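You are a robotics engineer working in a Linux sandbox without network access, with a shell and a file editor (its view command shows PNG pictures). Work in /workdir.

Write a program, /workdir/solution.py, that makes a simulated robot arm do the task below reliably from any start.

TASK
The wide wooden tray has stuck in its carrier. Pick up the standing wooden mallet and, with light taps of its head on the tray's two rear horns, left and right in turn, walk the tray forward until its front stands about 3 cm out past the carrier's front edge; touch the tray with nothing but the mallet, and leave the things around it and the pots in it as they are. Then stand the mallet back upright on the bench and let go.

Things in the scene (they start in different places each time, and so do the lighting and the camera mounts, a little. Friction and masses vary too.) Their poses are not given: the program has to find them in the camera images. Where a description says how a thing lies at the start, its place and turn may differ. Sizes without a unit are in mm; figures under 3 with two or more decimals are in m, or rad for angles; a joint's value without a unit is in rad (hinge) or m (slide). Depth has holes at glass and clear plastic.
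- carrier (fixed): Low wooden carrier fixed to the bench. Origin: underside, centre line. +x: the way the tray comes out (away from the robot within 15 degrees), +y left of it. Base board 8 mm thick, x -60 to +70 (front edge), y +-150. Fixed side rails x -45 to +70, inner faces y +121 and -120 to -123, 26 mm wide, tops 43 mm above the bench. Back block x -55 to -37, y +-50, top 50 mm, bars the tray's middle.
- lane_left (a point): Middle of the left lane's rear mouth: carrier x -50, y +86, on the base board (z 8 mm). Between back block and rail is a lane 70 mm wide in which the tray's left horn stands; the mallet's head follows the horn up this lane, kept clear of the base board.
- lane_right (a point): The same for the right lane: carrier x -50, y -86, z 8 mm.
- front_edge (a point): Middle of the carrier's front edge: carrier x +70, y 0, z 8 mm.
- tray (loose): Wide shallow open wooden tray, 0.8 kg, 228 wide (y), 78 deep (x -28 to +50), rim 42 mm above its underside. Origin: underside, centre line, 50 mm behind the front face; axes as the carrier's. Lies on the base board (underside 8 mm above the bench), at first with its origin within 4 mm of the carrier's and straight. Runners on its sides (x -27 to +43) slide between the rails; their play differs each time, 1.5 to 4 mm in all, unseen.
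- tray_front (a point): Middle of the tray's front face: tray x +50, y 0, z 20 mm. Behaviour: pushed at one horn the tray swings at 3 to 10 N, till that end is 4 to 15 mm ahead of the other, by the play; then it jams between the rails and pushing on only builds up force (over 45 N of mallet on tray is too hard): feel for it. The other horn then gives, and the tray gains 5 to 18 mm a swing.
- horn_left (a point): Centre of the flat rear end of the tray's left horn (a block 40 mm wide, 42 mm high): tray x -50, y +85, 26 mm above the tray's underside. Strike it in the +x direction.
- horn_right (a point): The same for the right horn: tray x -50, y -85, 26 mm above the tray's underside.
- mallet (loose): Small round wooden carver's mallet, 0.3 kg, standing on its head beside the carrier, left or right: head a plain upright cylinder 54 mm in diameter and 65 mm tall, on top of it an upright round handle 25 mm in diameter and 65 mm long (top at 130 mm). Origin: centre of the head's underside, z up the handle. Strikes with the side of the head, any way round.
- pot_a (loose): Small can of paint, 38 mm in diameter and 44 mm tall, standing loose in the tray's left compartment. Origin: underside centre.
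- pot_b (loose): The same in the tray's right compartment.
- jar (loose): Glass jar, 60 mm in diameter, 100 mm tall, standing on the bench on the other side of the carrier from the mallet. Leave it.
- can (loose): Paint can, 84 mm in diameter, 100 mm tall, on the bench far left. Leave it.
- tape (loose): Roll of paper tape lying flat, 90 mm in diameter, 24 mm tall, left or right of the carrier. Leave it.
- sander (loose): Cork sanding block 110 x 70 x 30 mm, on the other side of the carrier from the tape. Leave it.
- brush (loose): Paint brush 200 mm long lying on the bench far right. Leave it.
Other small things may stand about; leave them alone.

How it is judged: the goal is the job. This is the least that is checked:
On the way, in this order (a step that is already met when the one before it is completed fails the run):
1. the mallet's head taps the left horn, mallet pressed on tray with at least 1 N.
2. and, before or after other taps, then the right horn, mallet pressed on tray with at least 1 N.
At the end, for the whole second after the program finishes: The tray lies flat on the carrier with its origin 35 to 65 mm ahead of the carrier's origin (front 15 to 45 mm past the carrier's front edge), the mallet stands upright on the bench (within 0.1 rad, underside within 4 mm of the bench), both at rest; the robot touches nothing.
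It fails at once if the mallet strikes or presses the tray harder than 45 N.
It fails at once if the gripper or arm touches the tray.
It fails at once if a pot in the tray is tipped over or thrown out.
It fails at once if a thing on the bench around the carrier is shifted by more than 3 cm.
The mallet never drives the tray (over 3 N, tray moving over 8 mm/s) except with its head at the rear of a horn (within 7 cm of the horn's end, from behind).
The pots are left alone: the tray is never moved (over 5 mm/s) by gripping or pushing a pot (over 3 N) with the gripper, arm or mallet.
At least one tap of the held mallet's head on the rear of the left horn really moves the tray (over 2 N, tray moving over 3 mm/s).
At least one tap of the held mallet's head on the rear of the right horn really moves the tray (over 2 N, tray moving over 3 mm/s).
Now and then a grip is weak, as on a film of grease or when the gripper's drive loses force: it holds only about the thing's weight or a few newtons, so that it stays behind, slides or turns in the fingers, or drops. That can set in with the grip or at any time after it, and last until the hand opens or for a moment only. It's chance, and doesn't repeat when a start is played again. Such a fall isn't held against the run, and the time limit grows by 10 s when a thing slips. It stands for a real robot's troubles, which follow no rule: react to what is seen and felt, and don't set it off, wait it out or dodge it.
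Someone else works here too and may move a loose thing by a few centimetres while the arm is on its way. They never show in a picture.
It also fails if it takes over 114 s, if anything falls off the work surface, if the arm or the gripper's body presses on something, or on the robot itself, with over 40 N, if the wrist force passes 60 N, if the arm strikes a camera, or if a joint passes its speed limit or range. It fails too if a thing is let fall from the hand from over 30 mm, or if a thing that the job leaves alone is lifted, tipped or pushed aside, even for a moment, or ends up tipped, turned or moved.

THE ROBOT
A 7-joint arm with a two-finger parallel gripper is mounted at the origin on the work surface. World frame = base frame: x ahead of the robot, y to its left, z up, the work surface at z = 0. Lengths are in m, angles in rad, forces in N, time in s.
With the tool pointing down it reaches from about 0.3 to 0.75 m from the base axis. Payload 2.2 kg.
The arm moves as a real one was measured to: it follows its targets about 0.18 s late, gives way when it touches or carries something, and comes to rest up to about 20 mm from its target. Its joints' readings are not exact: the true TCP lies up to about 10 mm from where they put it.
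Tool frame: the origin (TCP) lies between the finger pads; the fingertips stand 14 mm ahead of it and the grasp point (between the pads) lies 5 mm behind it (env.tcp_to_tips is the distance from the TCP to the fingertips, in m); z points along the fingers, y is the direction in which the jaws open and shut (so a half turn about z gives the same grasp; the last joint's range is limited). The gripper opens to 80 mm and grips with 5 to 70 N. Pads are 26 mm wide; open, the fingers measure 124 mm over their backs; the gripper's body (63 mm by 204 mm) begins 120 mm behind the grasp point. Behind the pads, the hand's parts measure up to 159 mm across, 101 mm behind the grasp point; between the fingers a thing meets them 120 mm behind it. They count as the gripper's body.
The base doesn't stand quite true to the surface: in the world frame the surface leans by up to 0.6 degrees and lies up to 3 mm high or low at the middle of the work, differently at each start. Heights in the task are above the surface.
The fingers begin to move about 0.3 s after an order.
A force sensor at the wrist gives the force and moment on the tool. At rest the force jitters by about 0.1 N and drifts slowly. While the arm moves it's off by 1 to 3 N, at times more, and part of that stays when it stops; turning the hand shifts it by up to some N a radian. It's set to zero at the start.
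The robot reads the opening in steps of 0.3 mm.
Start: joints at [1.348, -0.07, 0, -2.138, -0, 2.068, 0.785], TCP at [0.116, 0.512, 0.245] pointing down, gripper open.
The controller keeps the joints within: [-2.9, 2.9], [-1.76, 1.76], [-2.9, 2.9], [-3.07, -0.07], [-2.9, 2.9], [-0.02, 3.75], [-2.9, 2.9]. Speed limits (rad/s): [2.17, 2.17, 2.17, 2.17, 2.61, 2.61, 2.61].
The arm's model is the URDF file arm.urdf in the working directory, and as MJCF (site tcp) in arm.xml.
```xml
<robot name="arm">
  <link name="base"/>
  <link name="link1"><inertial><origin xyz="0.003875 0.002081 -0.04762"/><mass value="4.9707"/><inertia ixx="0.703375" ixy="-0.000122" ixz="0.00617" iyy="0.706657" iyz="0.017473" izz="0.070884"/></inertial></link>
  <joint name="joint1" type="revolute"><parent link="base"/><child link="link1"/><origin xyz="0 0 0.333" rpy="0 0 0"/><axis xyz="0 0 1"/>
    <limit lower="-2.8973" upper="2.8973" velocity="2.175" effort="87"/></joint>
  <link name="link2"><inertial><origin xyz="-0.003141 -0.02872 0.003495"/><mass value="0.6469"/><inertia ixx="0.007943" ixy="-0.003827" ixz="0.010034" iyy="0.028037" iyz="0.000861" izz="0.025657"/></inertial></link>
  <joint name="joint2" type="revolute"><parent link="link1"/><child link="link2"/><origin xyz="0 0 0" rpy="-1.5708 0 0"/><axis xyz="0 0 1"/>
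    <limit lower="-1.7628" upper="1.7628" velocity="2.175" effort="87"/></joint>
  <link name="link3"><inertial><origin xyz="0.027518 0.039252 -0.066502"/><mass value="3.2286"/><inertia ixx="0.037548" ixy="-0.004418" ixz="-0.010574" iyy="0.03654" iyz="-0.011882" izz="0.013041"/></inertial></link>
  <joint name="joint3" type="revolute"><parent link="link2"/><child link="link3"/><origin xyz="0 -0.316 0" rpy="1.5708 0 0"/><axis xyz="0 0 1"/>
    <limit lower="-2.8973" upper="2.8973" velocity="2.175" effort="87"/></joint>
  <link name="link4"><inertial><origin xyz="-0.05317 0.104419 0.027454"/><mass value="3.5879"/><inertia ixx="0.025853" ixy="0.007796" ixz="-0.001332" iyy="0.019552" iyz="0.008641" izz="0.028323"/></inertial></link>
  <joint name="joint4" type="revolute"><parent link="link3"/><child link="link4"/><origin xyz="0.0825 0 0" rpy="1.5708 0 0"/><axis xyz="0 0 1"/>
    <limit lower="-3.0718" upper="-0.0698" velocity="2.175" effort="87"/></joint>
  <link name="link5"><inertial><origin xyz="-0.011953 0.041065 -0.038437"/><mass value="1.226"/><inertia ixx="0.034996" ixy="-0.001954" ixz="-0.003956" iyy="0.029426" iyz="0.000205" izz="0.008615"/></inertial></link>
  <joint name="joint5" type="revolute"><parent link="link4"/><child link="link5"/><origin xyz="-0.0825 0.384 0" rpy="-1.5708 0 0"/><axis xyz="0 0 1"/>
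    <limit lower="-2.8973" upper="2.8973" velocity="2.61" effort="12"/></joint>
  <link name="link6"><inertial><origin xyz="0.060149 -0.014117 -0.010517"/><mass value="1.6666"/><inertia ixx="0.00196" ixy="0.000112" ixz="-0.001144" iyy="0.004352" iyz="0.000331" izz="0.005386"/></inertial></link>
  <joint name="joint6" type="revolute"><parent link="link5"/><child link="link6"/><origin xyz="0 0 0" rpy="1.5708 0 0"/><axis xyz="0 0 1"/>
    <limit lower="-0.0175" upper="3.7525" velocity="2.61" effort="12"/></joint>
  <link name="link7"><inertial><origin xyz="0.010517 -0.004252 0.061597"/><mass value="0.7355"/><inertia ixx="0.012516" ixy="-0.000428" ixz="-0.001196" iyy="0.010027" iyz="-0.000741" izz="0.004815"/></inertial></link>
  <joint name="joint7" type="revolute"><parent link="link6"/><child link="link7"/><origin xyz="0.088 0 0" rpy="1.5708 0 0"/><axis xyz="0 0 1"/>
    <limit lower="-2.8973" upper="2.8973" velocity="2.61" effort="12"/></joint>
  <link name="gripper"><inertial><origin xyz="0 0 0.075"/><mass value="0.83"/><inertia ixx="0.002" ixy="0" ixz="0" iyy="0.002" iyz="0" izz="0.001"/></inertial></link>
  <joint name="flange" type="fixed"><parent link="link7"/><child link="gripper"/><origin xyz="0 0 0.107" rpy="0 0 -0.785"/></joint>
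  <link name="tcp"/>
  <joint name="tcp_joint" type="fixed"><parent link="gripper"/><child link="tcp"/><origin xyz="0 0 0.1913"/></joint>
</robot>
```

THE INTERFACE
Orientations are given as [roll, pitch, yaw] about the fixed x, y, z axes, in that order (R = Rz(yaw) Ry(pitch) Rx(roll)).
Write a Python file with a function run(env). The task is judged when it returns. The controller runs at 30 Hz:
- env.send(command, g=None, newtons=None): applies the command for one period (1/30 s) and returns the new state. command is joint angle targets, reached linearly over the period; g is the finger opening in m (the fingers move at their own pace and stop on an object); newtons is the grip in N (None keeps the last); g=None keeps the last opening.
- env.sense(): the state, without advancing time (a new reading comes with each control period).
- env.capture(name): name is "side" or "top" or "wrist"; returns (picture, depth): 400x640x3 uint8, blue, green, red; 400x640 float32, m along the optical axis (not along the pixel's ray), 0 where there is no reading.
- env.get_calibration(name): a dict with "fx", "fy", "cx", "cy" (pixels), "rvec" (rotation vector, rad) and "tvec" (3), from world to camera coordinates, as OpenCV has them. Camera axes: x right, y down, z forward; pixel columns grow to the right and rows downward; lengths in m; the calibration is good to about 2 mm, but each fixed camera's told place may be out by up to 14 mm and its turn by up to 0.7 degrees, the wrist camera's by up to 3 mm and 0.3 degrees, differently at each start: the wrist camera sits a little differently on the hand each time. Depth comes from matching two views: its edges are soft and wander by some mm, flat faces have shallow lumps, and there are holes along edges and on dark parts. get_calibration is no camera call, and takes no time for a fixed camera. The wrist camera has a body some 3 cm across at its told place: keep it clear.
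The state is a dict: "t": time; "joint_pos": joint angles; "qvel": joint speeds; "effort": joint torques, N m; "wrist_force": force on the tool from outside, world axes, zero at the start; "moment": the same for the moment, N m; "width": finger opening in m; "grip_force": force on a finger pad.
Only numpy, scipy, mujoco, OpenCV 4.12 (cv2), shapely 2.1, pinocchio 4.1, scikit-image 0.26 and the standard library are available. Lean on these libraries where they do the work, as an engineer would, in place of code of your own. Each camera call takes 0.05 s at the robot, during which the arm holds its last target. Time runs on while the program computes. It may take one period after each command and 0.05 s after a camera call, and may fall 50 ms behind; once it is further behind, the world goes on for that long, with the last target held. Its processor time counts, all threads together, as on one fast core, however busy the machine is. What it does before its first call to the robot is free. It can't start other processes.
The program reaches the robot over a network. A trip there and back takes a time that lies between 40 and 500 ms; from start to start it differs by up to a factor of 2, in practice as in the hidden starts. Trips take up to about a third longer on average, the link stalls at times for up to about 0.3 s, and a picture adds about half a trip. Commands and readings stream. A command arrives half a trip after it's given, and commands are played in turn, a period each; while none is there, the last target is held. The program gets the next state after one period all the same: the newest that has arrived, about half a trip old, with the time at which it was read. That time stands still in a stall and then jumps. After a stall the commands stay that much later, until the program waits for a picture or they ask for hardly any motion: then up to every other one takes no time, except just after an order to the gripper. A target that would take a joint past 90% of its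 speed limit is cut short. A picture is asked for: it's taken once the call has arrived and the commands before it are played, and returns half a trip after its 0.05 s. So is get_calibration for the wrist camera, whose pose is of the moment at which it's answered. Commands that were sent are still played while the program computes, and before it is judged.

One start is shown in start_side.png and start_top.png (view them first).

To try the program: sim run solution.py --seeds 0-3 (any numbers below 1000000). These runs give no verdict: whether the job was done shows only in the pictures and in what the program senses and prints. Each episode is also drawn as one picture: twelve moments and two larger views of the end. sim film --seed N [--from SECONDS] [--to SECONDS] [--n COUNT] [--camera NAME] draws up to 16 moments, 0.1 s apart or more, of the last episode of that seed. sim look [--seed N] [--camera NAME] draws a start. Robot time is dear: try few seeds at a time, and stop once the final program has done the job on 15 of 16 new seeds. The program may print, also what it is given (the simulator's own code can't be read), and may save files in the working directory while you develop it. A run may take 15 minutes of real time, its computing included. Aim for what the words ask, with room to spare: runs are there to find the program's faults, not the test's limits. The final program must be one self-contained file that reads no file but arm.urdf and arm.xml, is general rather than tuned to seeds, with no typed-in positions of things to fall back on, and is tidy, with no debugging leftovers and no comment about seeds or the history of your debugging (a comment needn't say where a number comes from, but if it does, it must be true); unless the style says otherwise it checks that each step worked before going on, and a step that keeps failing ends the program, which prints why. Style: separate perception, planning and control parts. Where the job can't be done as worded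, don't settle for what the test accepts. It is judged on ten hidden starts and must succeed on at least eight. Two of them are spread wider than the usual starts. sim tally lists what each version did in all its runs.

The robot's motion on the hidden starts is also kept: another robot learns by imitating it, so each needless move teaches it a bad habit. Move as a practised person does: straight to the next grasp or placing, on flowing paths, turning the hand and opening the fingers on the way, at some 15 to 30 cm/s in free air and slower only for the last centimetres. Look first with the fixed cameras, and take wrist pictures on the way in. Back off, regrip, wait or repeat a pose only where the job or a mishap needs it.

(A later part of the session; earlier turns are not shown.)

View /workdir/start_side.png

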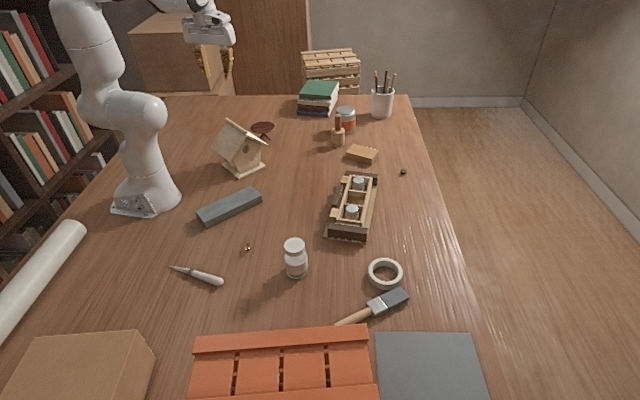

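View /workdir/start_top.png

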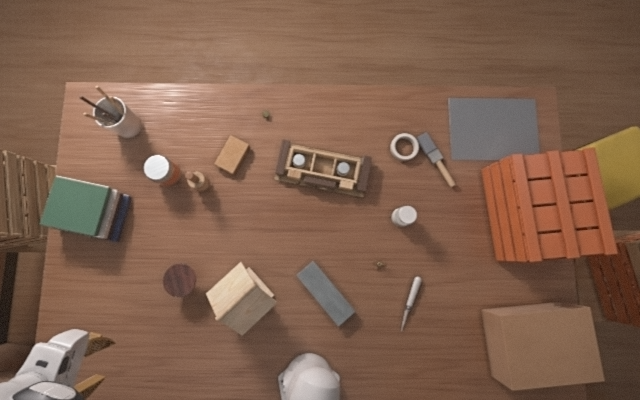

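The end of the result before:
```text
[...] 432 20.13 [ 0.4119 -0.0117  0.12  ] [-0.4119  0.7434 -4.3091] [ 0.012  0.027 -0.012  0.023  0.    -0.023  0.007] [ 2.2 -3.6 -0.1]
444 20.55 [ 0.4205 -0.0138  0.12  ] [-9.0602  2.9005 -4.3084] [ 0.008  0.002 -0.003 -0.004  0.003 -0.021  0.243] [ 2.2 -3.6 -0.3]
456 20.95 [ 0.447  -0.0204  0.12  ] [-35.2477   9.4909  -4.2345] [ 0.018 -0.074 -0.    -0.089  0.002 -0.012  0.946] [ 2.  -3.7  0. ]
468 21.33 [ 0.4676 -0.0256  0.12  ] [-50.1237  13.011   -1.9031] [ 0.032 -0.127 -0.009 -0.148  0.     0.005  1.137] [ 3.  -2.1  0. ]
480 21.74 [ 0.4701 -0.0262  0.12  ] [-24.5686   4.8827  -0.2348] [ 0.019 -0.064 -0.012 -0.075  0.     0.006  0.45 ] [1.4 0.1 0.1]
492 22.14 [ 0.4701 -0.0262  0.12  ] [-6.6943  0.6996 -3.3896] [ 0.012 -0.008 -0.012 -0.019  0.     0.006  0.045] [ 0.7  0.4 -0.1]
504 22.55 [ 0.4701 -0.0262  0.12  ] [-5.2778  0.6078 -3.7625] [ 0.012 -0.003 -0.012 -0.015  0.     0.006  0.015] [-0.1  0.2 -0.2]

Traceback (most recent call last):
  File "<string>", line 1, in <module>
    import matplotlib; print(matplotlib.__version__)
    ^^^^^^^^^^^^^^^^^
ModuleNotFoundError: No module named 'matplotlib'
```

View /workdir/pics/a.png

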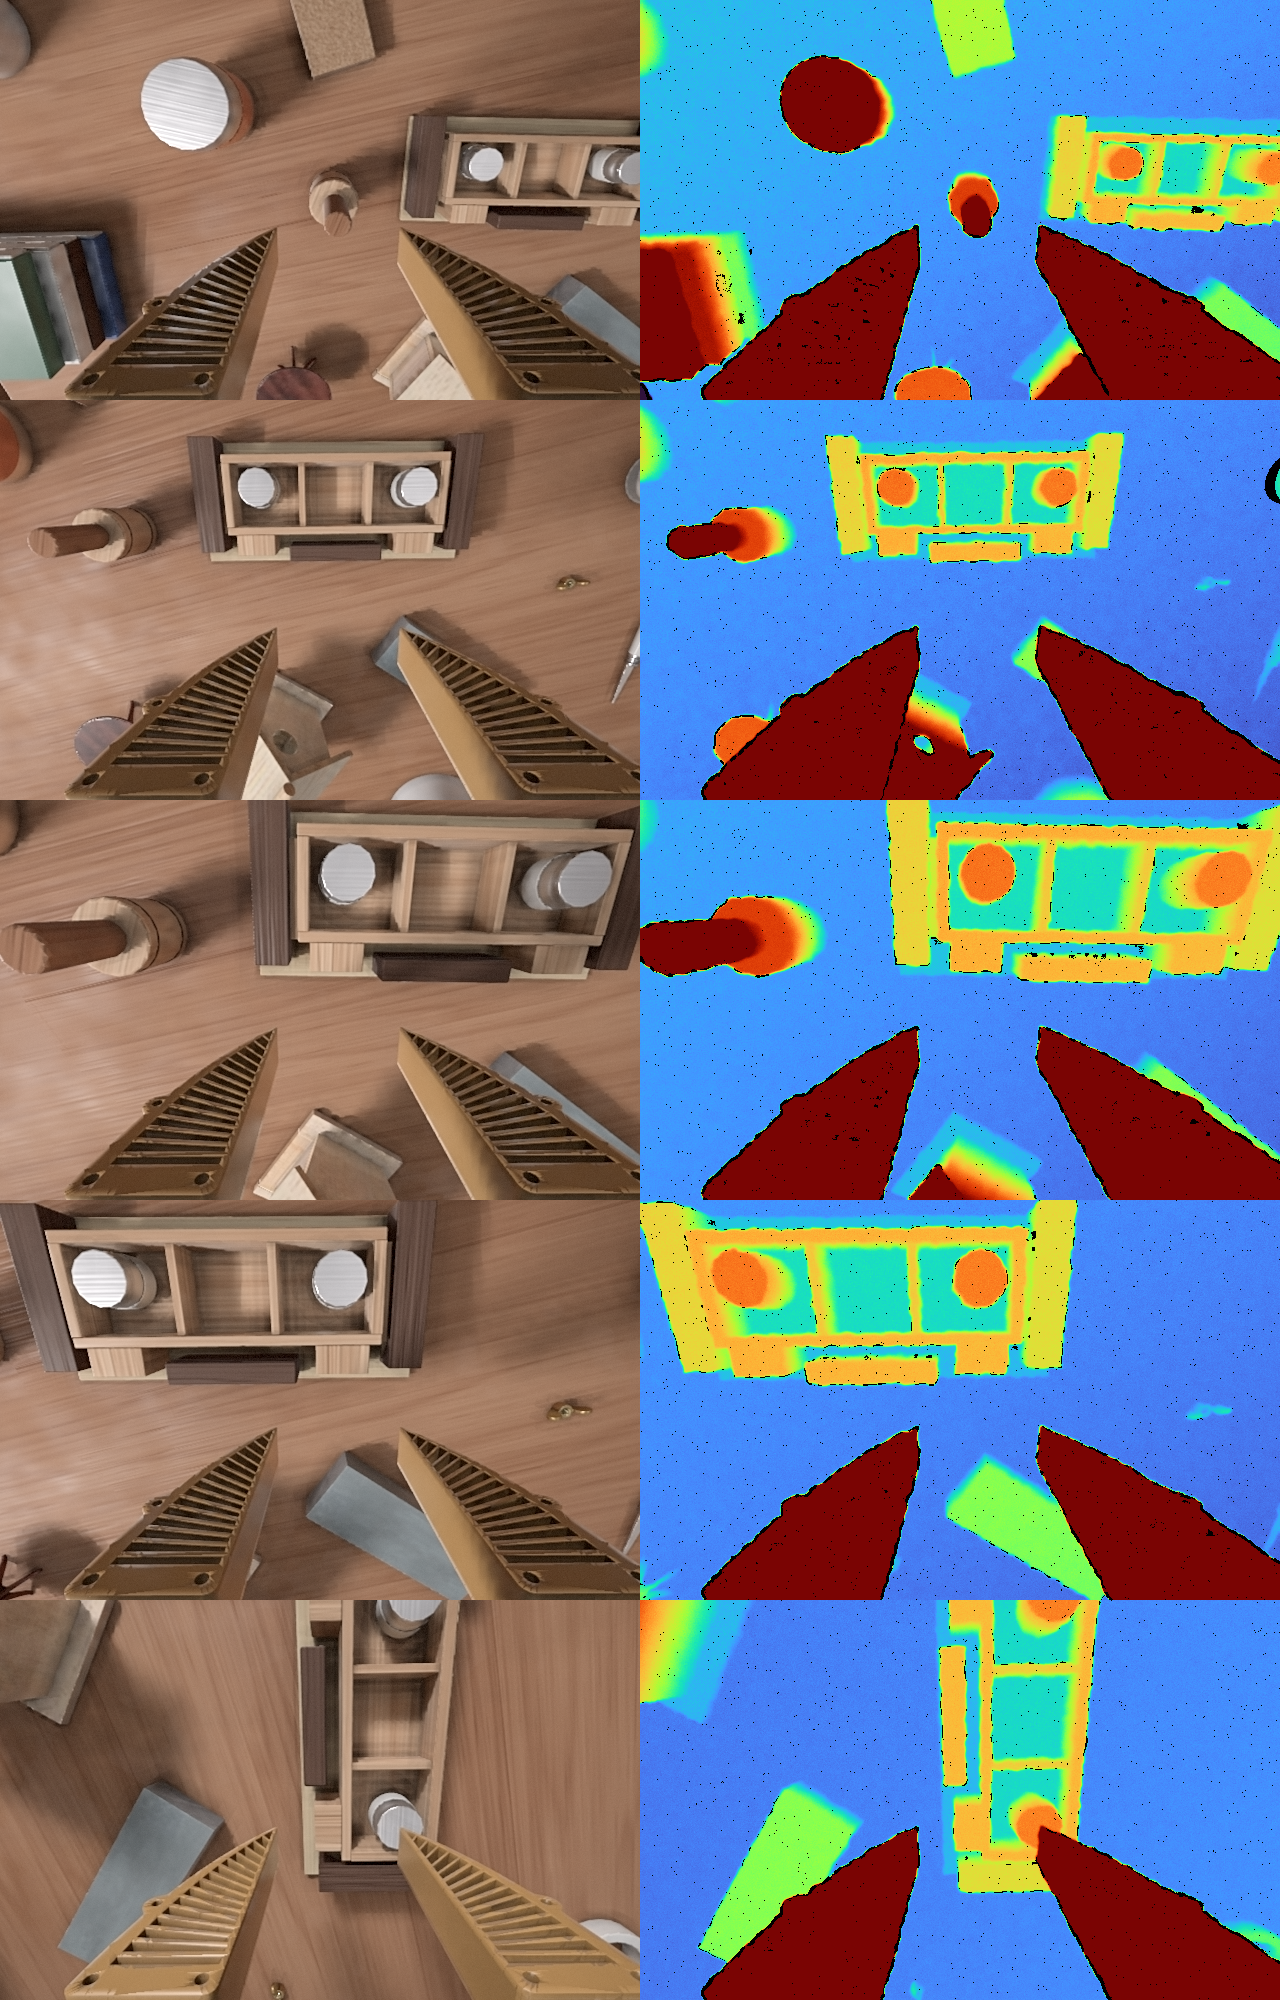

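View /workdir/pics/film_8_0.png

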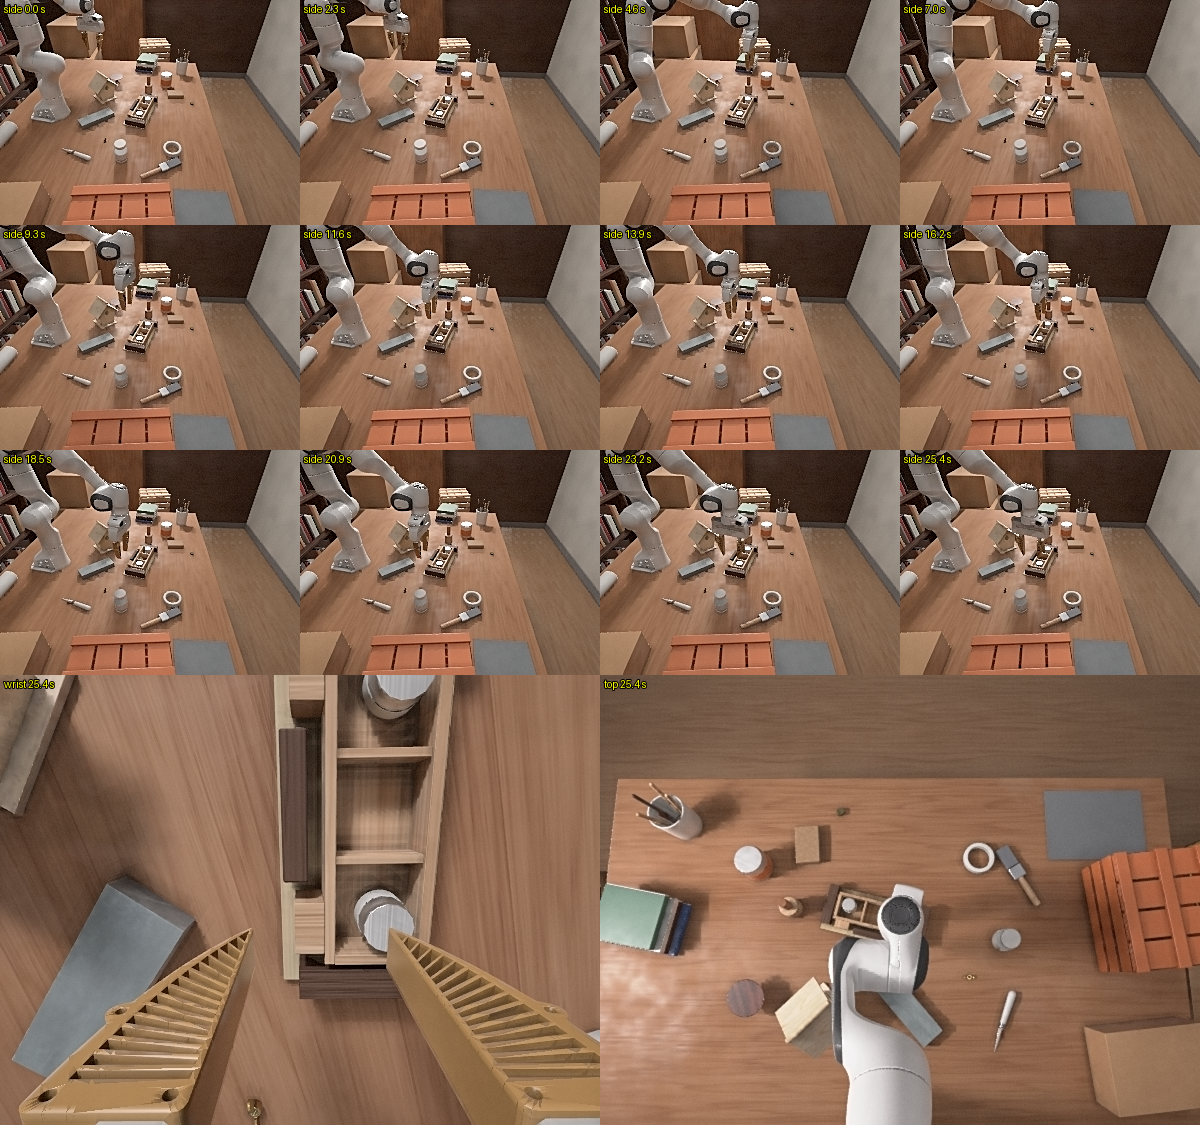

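```bash
cd /workdir; cat > dev/a2.py <<'E'
from e1 import *
import glob
from scipy.optimize import least_squares
np.set_printoptions(precision=3,suppress=True,linewidth=170)
def grav(q,v=0):
    D.qpos[:]=q;D.qvel[:]=v;mujoco.mj_forward(m,D);return D.qfrc_bias.copy()
for f in sorted(glob.glob('data/e1_*')):
    log,pics,c,ml=pickle.load(open(f,'rb'))
    Qd=np.array([l[0] for l in log]);S=[l[1] for l in log]
    t=np.array([s['t'] for s in S]);Q=np.array([s['joint_pos'] for s in S]);V=np.array([s['qvel'] for s in S]);E=np.array([s['effort']-grav(s['joint_pos']) for s in S])
    for p in pics:
        i=p[4]-1;print(i,Qd[i]-Q[i],E[i],V[i])
    # per-segment fit
    b=[0]+[p[4] for p in pics]
    for a0,a1 in zip(b[:-1],b[1:]):
        idx=np.arange(a0+20,a1);best=[]
        for dl in np.arange(3,24,.25):
            tt=(t[idx]-t[a0])*30+a0-dl
            qd=np.stack([np.interp(tt,np.arange(len(Qd)),Qd[:,j]) for j in range(7)],1)
            er=qd-Q[idx];res=0;W=[]
            for j in range(7):
                A=np.c_[er,V[idx],np.ones(len(idx))][:,[j,7+j,14]];w=np.linalg.lstsq(A,E[idx,j],rcond=None)[0];W.append(w);res+=np.var(A@w-E[idx,j])
            best.append((res,dl,np.array(W)))
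        r=min(best,key=lambda x:x[0]);print(r[:2]);print(r[2].T)
    for i in range(255,375,3):print(i,round(t[i],2),(Qd[i]-Q[i]),E[i],V[i][[1,3,5]])
    break
E
python dev/a2.py
cat > dev/a3.py <<'E'
from e1 import *
import glob
f=sorted(glob.glob('data/e1_*'))[1]
log,pics,c,ml=pickle.load(open(f,'rb'));rows=[]
for k in (1,2,3):
    im,d,cal,s,n=pics[k];P=cloud(d,cal);P=P[np.hypot(P[:,0]-c[1],P[:,1]-c[2])<.3];w=plane(P);print(w)
    nrm=np.r_[-w[:2],1];nrm/=np.linalg.norm(nrm);a=c[3];ex=np.array([np.cos(a),np.sin(a),0]);ex-=nrm*(ex@nrm);ex/=np.linalg.norm(ex)
    o=np.r_[c[1:3],w@[c[1],c[2],1]];L=(P-o)@np.c_[ex,np.cross(nrm,ex),nrm]
    r=.001;H=np.full((200,360),-1,'f4');k=(np.abs(L[:,0])<.0999)&(np.abs(L[:,1])<.1799);L=L[k]
    np.maximum.at(H,(((.1-L[:,0])/r).astype(int),((.18-L[:,1])/r).astype(int)),L[:,2])
    h=cv2.applyColorMap(np.clip(H/.065*255,0,255).astype('uint8'),cv2.COLORMAP_TURBO);h[H<-.5]=0;rows.append(cv2.resize(h,None,fx=3,fy=3,interpolation=0))
    print(np.histogram(L[:,2]*1000,np.arange(0,66,1))[0])
cv2.imwrite('pics/a.png',np.vstack(rows))
E
python dev/a3.py
```

View /workdir/pics/a.png

```text
128 [-0.012  0.007  0.016  0.023 -0.    -0.015  0.023] [-0.501 -0.721  0.805  1.875  0.227 -0.003  0.44 ] [-0.     0.    -0.001  0.     0.     0.    -0.   ]
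203 [-0.014 -0.029  0.013 -0.026 -0.     0.024 -0.011] [-0.534 -2.248  0.699  0.014 -0.103  0.889 -0.353] [ 0.    -0.     0.    -0.     0.001 -0.001 -0.   ]
263 [ 0.013 -0.014 -0.009 -0.01  -0.     0.019  0.022] [ 0.527 -1.371 -0.446  0.562  0.208  0.901  0.392] [-0.    -0.    -0.     0.     0.001 -0.    -0.   ]
431 [-0.01   0.003  0.01   0.014 -0.    -0.005 -0.007] [-0.292 -0.652  0.603  1.602 -0.058  0.251 -0.252] [-0.    -0.    -0.001 -0.     0.001 -0.    -0.   ]
506 [ 0.012  0.004 -0.01   0.024 -0.    -0.029 -0.013] [ 0.986 -0.681 -0.016  1.739 -0.189 -0.538 -0.446] [ 0.001  0.     0.    -0.    -0.     0.001 -0.   ]
(np.float64(0.42893719980441913), np.float64(7.5))
[[101.73   41.878  89.737  27.335  77.989  18.151  15.535]
 [-18.226  -9.314  17.971  -4.625  34.93    4.794  -3.8  ]
 [  0.557  -1.167  -0.69    0.908   0.136   0.202   0.023]]
(np.float64(0.2764442311925688), np.float64(6.0))
[[ 59.467  26.221 177.413   5.458  51.322  15.122   0.952]
 [-12.42   -5.213 -25.711  -1.417  -2.442   3.559  -0.046]
 [  0.502  -1.304  -1.496   0.145  -0.113   0.262  -0.354]]
(np.float64(0.06640231709741992), np.float64(7.0))
[[ 63.916  66.504 277.445  42.444 143.313  -3.105   1.766]
 [ -9.787 -12.193 -45.344  -3.573   6.914   0.576  -0.208]
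 [ -0.367  -0.419   2.093   1.108   0.206   0.969   0.366]]
(np.float64(0.7579559609807021), np.float64(8.25))
[[  66.116   27.592   65.898   33.495 -208.02    25.189   10.741]
 [ -10.259   -2.192   21.86    -6.943  -18.94    22.629   -0.925]
 [  -0.026   -0.869    0.226    0.899    0.129    0.323    0.106]]
(np.float64(0.03500065390396838), np.float64(10.25))
[[ 37.754  70.694  49.702  30.676 -60.576  35.118  17.215]
 [  0.431 -11.498  -1.654  -5.34    0.521  -4.282  -2.015]
 [  0.552  -0.984   0.533   1.031  -0.164   0.518  -0.221]]
255 10.41 [ 0.013 -0.014 -0.009 -0.01  -0.     0.019  0.022] [ 0.548 -1.387 -0.436  0.558  0.188  0.896  0.398] [-0.     0.001  0.   ]
258 10.51 [ 0.013 -0.014 -0.009 -0.01  -0.     0.019  0.022] [ 0.533 -1.377 -0.436  0.549  0.192  0.913  0.406] [-0. -0.  0.]
261 10.6 [ 0.013 -0.014 -0.009 -0.01  -0.     0.019  0.022] [ 0.531 -1.379 -0.439  0.565  0.194  0.911  0.402] [ 0.    -0.001  0.   ]
264 11.45 [ 0.013 -0.014 -0.009 -0.01  -0.     0.019  0.022] [ 0.544 -1.372 -0.46   0.544  0.206  0.91   0.391] [ 0.    -0.001 -0.   ]
267 11.55 [ 0.013 -0.014 -0.009 -0.01  -0.     0.019  0.022] [ 0.538 -1.389 -0.459  0.556  0.203  0.892  0.394] [-0.  0. -0.]
270 11.65 [ 0.013 -0.012 -0.009 -0.008 -0.     0.018  0.022] [ 0.554 -1.379 -0.446  0.567  0.208  0.888  0.388] [-0. -0. -0.]
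273 11.74 [ 0.013 -0.008 -0.009 -0.003 -0.     0.017  0.022] [ 0.526 -1.383 -0.449  0.57   0.198  0.888  0.402] [0. 0. 0.]
276 11.85 [ 0.013 -0.003 -0.009  0.004 -0.     0.016  0.022] [ 0.528 -1.378 -0.446  0.57   0.192  0.903  0.405] [ 0. -0. -0.]
279 11.95 [ 0.013  0.005 -0.009  0.014 -0.     0.014  0.022] [ 0.549 -1.347 -0.452  0.648  0.185  0.903  0.402] [-0.     0.     0.001]
282 12.05 [ 0.013  0.015 -0.009  0.027 -0.     0.011  0.022] [ 0.548 -1.246 -0.428  0.856  0.204  0.895  0.393] [ 0.    -0.     0.004]
285 12.15 [ 0.013  0.027 -0.009  0.043 -0.     0.006  0.022] [ 0.547 -1.097 -0.441  1.201  0.191  0.901  0.403] [ 0.    -0.     0.008]
288 12.24 [ 0.013  0.041 -0.009  0.06  -0.     0.002  0.022] [ 0.573 -0.886 -0.426  1.672  0.199  0.915  0.382] [0.001 0.001 0.01 ]
291 12.35 [ 0.014  0.055 -0.009  0.078 -0.    -0.003  0.022] [ 0.556 -0.371 -0.415  1.965  0.188  0.902  0.399] [ 0.003  0.028 -0.001]
294 12.45 [ 0.014  0.068 -0.009  0.092 -0.    -0.008  0.022] [ 0.604  0.062 -0.399  1.839  0.205  0.739  0.413] [0.034 0.072 0.001]
297 12.55 [ 0.014  0.077 -0.009  0.102 -0.    -0.013  0.022] [ 0.604  0.158 -0.382  1.723  0.193  0.59   0.406] [0.078 0.114 0.   ]
300 12.63 [ 0.014  0.083 -0.009  0.11  -0.    -0.018  0.023] [ 0.641  0.094 -0.347  1.699  0.194  0.479  0.387] [ 0.111  0.143 -0.001]
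303 12.75 [ 0.014  0.08  -0.009  0.108 -0.    -0.022  0.023] [ 0.657 -0.097 -0.336  1.7    0.183  0.294  0.396] [0.142 0.17  0.001]
306 12.85 [ 0.014  0.076 -0.009  0.105 -0.    -0.026  0.023] [ 0.707 -0.27  -0.318  1.677  0.193  0.149  0.413] [ 0.155  0.181 -0.   ]
309 12.95 [ 0.014  0.069 -0.009  0.099 -0.    -0.03   0.023] [ 0.726 -0.442 -0.301  1.622  0.204 -0.005  0.414] [0.154 0.18  0.001]
312 13.05 [ 0.014  0.06  -0.009  0.09  -0.    -0.032  0.023] [ 0.762 -0.488 -0.279  1.646  0.204 -0.169  0.41 ] [ 0.147  0.173 -0.   ]
315 13.15 [ 0.014  0.051 -0.009  0.079 -0.    -0.034  0.023] [ 0.772 -0.532 -0.25   1.601  0.195 -0.332  0.397] [0.135 0.164 0.   ]
318 13.25 [ 0.014  0.04  -0.009  0.067 -0.    -0.035  0.023] [ 0.807 -0.558 -0.234  1.567  0.191 -0.48   0.416] [0.121 0.146 0.   ]
321 13.34 [ 0.014  0.03  -0.009  0.055 -0.    -0.035  0.023] [ 0.788 -0.584 -0.207  1.547  0.189 -0.573  0.408] [0.105 0.125 0.   ]
324 13.45 [ 0.014  0.02  -0.009  0.043 -0.    -0.035  0.023] [ 0.832 -0.628 -0.196  1.536  0.192 -0.662  0.406] [ 0.082  0.099 -0.004]
327 13.55 [ 0.014  0.013 -0.009  0.034 -0.    -0.034  0.023] [ 0.855 -0.645 -0.192  1.549  0.18  -0.646  0.405] [ 0.058  0.072 -0.013]
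330 13.65 [ 0.014  0.008 -0.009  0.029 -0.    -0.033  0.023] [ 0.855 -0.655 -0.181  1.549  0.182 -0.623  0.404] [ 0.036  0.046 -0.011]
333 13.75 [ 0.014  0.006 -0.009  0.025 -0.    -0.032  0.023] [ 0.843 -0.599 -0.173  1.573  0.193 -0.624  0.404] [ 0.018  0.023 -0.007]
336 13.85 [ 0.014  0.005 -0.009  0.024 -0.    -0.031  0.023] [ 0.859 -0.531 -0.18   1.604  0.196 -0.635  0.417] [ 0.005  0.007 -0.003]
339 13.95 [ 0.014  0.004 -0.009  0.023 -0.    -0.031  0.023] [ 0.855 -0.484 -0.178  1.617  0.183 -0.636  0.419] [ 0.     0.001 -0.002]
342 14.05 [ 0.014 -0.007 -0.009  0.007 -0.    -0.026  0.023] [ 0.864 -0.496 -0.179  1.647  0.176 -0.631  0.4  ] [-0.     0.001 -0.001]
345 14.15 [ 0.014 -0.042 -0.01  -0.041  0.    -0.013  0.023] [ 0.844 -0.479 -0.173  1.648  0.193 -0.621  0.402] [ 0.    -0.001 -0.   ]
348 14.24 [ 0.014 -0.09  -0.01  -0.105  0.     0.003  0.022] [ 0.853 -0.503 -0.178  1.647  0.177 -0.616  0.408] [0.001 0.    0.   ]
351 14.35 [ 0.013 -0.131 -0.01  -0.158 -0.     0.015  0.022] [ 0.856 -0.62  -0.185  1.332  0.197 -0.659  0.412] [-0.     0.    -0.002]
354 14.45 [ 0.013 -0.151 -0.01  -0.183 -0.     0.021  0.022] [ 0.819 -1.317 -0.208 -0.473  0.184 -0.664  0.41 ] [-0.    -0.003 -0.018]
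357 14.55 [ 0.013 -0.151 -0.009 -0.18  -0.     0.022  0.022] [ 0.781 -3.201 -0.263 -1.69   0.185 -0.463  0.399] [-0.053 -0.141 -0.001]
360 14.64 [ 0.013 -0.14  -0.009 -0.157 -0.     0.022  0.022] [ 0.687 -4.367 -0.317 -0.971  0.168  0.184  0.39 ] [-0.199 -0.345 -0.002]
363 14.75 [ 0.013 -0.11  -0.009 -0.113 -0.     0.022  0.022] [ 0.611 -3.842 -0.398  0.31   0.161  0.781  0.406] [-0.335 -0.45  -0.001]
366 14.85 [ 0.013 -0.076 -0.009 -0.071 -0.     0.022  0.022] [ 0.573 -2.271 -0.421  0.923  0.18   0.964  0.395] [-0.33  -0.362 -0.   ]
369 14.95 [ 0.013 -0.048 -0.009 -0.043 -0.     0.022  0.022] [ 0.564 -1.166 -0.434  0.516  0.206  0.881  0.419] [-0.225 -0.2    0.001]
372 15.05 [ 0.013 -0.031 -0.009 -0.029 -0.     0.022  0.021] [ 0.544 -0.992 -0.442 -0.017  0.186  0.798  0.4  ] [-0.108 -0.081 -0.001]
[0.01173851 0.00381354 0.00188511]
[7276 2263  438  239  198  204  445 1059 1159  502  268  249  693 2403
 2551 1066  401  289  237  222  222  227  193  214  181  182  194  212
  184  194  171  189  203  209  215  261  315  352  416  410  507  924
 2259 2300  964  515  483  499  924 2177 2360  671   84   45   48   71
  147  573  828  309   14    0    0    0    0]
[0.01228472 0.0073473  0.00116786]
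[8246 1755  376  261  239  277  608 1597 1566  609  331  270 1019 4190
 4682 1457  592  431  407  394  397  401  402  367  373  353  373  366
  392  380  408  430  500  471  566  635  640  739  786  670  734 1402
 4104 4303 1613 1183 1145 1003 1772 5369 5773 1304  138   85   98  109
  404 1673 1890  474   16    0    0    0    1]
[0.0102072  0.00357847 0.00236316]
[7366 1647  402  285  247  298  606 1779 1789  666  331  275 1158 4891
 5064 1462  626  467  394  388  392  396  407  387  375  368  375  384
  375  398  422  463  431  434  506  566  687  701  708  730  781 1593
 5105 5427 1853 1186 1078 1044 1844 5404 5976 1326  105   76   97  118
  376 1676 1898  449   17    1    2    0    0]
```

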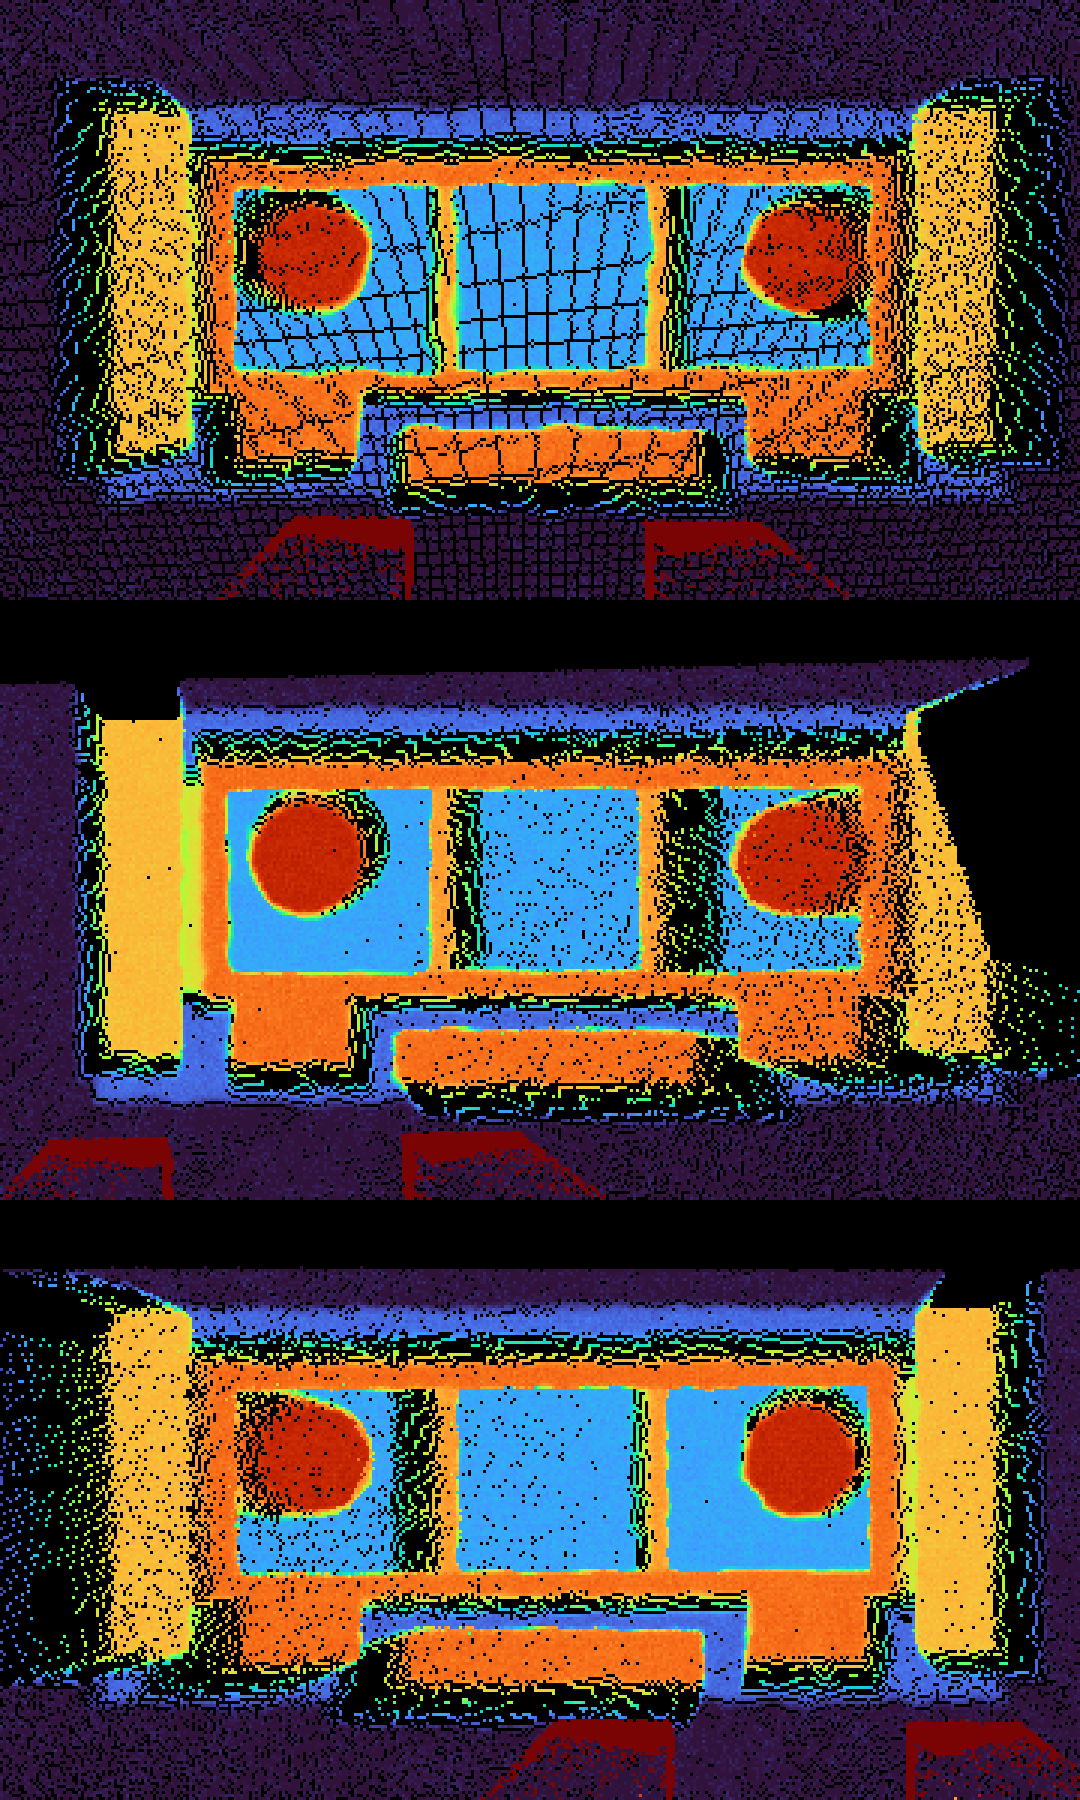

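```bash
cd /workdir; cat > dev/a4.py <<'E'
from e1 import *
import glob
np.set_printoptions(precision=3,suppress=True,linewidth=170)
def grav(q,v=0):
    D.qpos[:]=q;D.qvel[:]=v;mujoco.mj_forward(m,D);return D.qfrc_bias.copy()
for f in sorted(glob.glob('data/e1_*')):
  log,pics,c,ml=pickle.load(open(f,'rb'))
  Qd=np.array([l[0] for l in log]);S=[l[1] for l in log]
  t=np.array([s['t'] for s in S]);Q=np.array([s['joint_pos'] for s in S]);V=np.array([s['qvel'] for s in S]);E=np.array([s['effort']-grav(s['joint_pos'],s['qvel']) for s in S])
  b=[0]+[p[4] for p in pics];segs=[np.arange(a0+15,a1) for a0,a1 in zip(b[:-1],b[1:])]
  for off in (0,.088,.1913):
    Js=[]
    for q in Q:
        p,R,J=fk(q);r=-R[:,2]*off;J=J.copy();J[:3]+=np.cross(J[3:].T,r).T;Js.append(J)
    Js=np.array(Js);Kt=np.einsum('nki,nkj->nij',Js[:,:3],Js[:,:3]);Kr=np.einsum('nki,nkj->nij',Js[:,3:],Js[:,3:])
    def feats(idx,dl):
        tt=(t[idx]-t[idx[0]])*30+idx[0]-dl
        er=np.stack([np.interp(tt,np.arange(len(Qd)),Qd[:,j]) for j in range(7)],1)-Q[idx];v=V[idx];I=np.eye(7)
        mv=lambda K,x:np.einsum('nij,nj->ni',K[idx],x)[...,None]
        return np.concatenate([er[:,:,None]*I,mv(Kt,er),mv(Kr,er),-v[:,:,None]*I,-mv(Kt,v),-mv(Kr,v),np.ones((len(idx),7,1))*I],2)
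    w=np.r_[40,30,50,25,35,25,10,400,15,4,6,5,5,3,2,1,37,2,np.zeros(7)]
    chunks=[c for s in segs for c in np.array_split(s,max(1,len(s)//20))]
    for it in range(6):
        dls=[min(np.arange(4,24,.2),key=lambda dl:np.sum((feats(s,dl)@w-E[s])**2)) for s in chunks]
        A=np.concatenate([feats(s,dl) for s,dl in zip(chunks,dls)]).reshape(-1,25);y=np.concatenate([E[s] for s in chunks]).ravel()
        w=np.linalg.lstsq(A,y,rcond=None)[0]
    print(off,np.std(A@w-y),np.array(dls).round(1),'\n',w[:9],'\n',w[9:18],'\n',w[18:])
  # friction
  Mq=[]
  A=np.gradient(V,axis=0)*30
  for q,a in zip(Q,A):
      grav(q);r=np.zeros(7);mujoco.mj_mulM(m,D,r,a);Mq.append(r)
  Fr=E-np.array(Mq)
  for j in range(7):
      k=np.abs(V[:,j])>.015;X=np.c_[np.sign(V[k,j]),V[k,j],np.ones(k.sum())]
      if k.sum()>5:print(j,k.sum(),np.linalg.lstsq(X,Fr[k,j],rcond=None)[0])
E
python dev/a4.py
```

```text
0 0.21293367564215993 [ 9.8 10.2 10.4 11.2 13.  10.2 10.4 15.4  9.8 11.  11.4 10.6  8.6 10.8 10.2 10.4 14.6 10.4 10.4 12. ] 
 [ 49.121  52.507  48.259  26.372 -18.327  28.245  15.227 268.125   6.905] 
 [ 5.103  8.741 -5.128  5.725  3.263  3.214  1.676 24.639  0.783] 
 [-0.059  0.021 -0.063  0.168 -0.003  0.004 -0.111]
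0.088 0.1349589888356676 [10.  10.2 10.4 11.  11.  10.2 10.2 14.2 10.  10.  11.  10.4  9.  10.6 10.4 10.4 13.2 10.2 10.2 11.6] 
 [ 44.094  43.793  48.305  23.494  -5.301  28.71   12.265 347.515  11.807] 
 [ 4.729  8.087  0.104  5.453 -2.843  2.952  1.341 32.132  1.539] 
 [-0.047  0.151 -0.053  0.041 -0.009 -0.006 -0.099]
0.1913 0.06432100954883357 [10.2 10.2 10.4 10.8  8.8 10.2 10.2  9.4 10.2 10.  10.2 10.2 10.4 10.4 10.4 10.4 10.2 10.2 10.2 10.6] 
 [ 38.677  28.232  50.268  24.586  24.752  24.681   9.431 410.913  16.105] 
 [ 4.317  6.613  4.96   5.348 -9.104  1.926  0.913 37.486  2.188] 
 [-0.02   0.208 -0.024 -0.026 -0.002 -0.012 -0.088]
0 183 [0.795 0.407 0.234]
1 244 [ 0.982  0.334 -1.448]
2 113 [0.783 0.053 0.081]
3 262 [0.864 0.276 0.84 ]
5 99 [ 0.747 -0.029  0.156]
6 194 [0.44  0.058 0.013]
0 0.23587948719241877 [16.6 17.  17.  17.4 17.4 17.2 16.8 17.6 16.4 17.4 17.4 16.6 16.  17.  17.2 16.8 17.6 17.4 18.  17.8] 
 [ 46.401  50.884  55.167  25.875  29.557  30.699  16.633 244.05    3.969] 
 [ 4.393  8.251 -4.754  6.041 32.605  3.729  1.562 22.01   0.533] 
 [-0.137 -0.261 -0.218  0.143  0.011  0.066 -0.105]
0.088 0.15803149370907976 [16.8 17.2 17.  17.4 17.  17.4 16.8 17.2 16.6 17.4 17.4 16.8 16.4 17.2 17.2 16.8 17.2 17.2 17.6 17.2] 
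 [ 42.159  42.803  51.382  24.898  20.387  30.618  14.09  332.429   9.941] 
 [ 4.203  7.562  0.029  6.095 20.158  3.294  1.434 29.435  1.313] 
 [-0.148 -0.109 -0.184 -0.019  0.004  0.026 -0.093]
0.1913 0.08003491468850495 [17.  17.  16.8 17.2 16.8 17.2 16.6 16.6 16.6 17.2 16.8 16.6 16.8 17.  16.8 16.8 16.6 17.  17.6 17. ] 
 [ 38.134  28.505  48.923  25.439  39.328  26.284  11.077 391.855  13.178] 
 [ 4.178  6.33   3.102  5.819  7.016  2.131  1.026 36.589  1.803] 
 [-0.14  -0.075 -0.143 -0.037  0.001  0.007 -0.084]
0 237 [0.767 0.35  0.174]
1 258 [ 0.927  0.392 -1.612]
2 95 [0.61  2.187 0.038]
3 273 [0.889 0.135 0.754]
5 103 [0.758 0.063 0.146]
6 231 [0.441 0.058 0.012]
```

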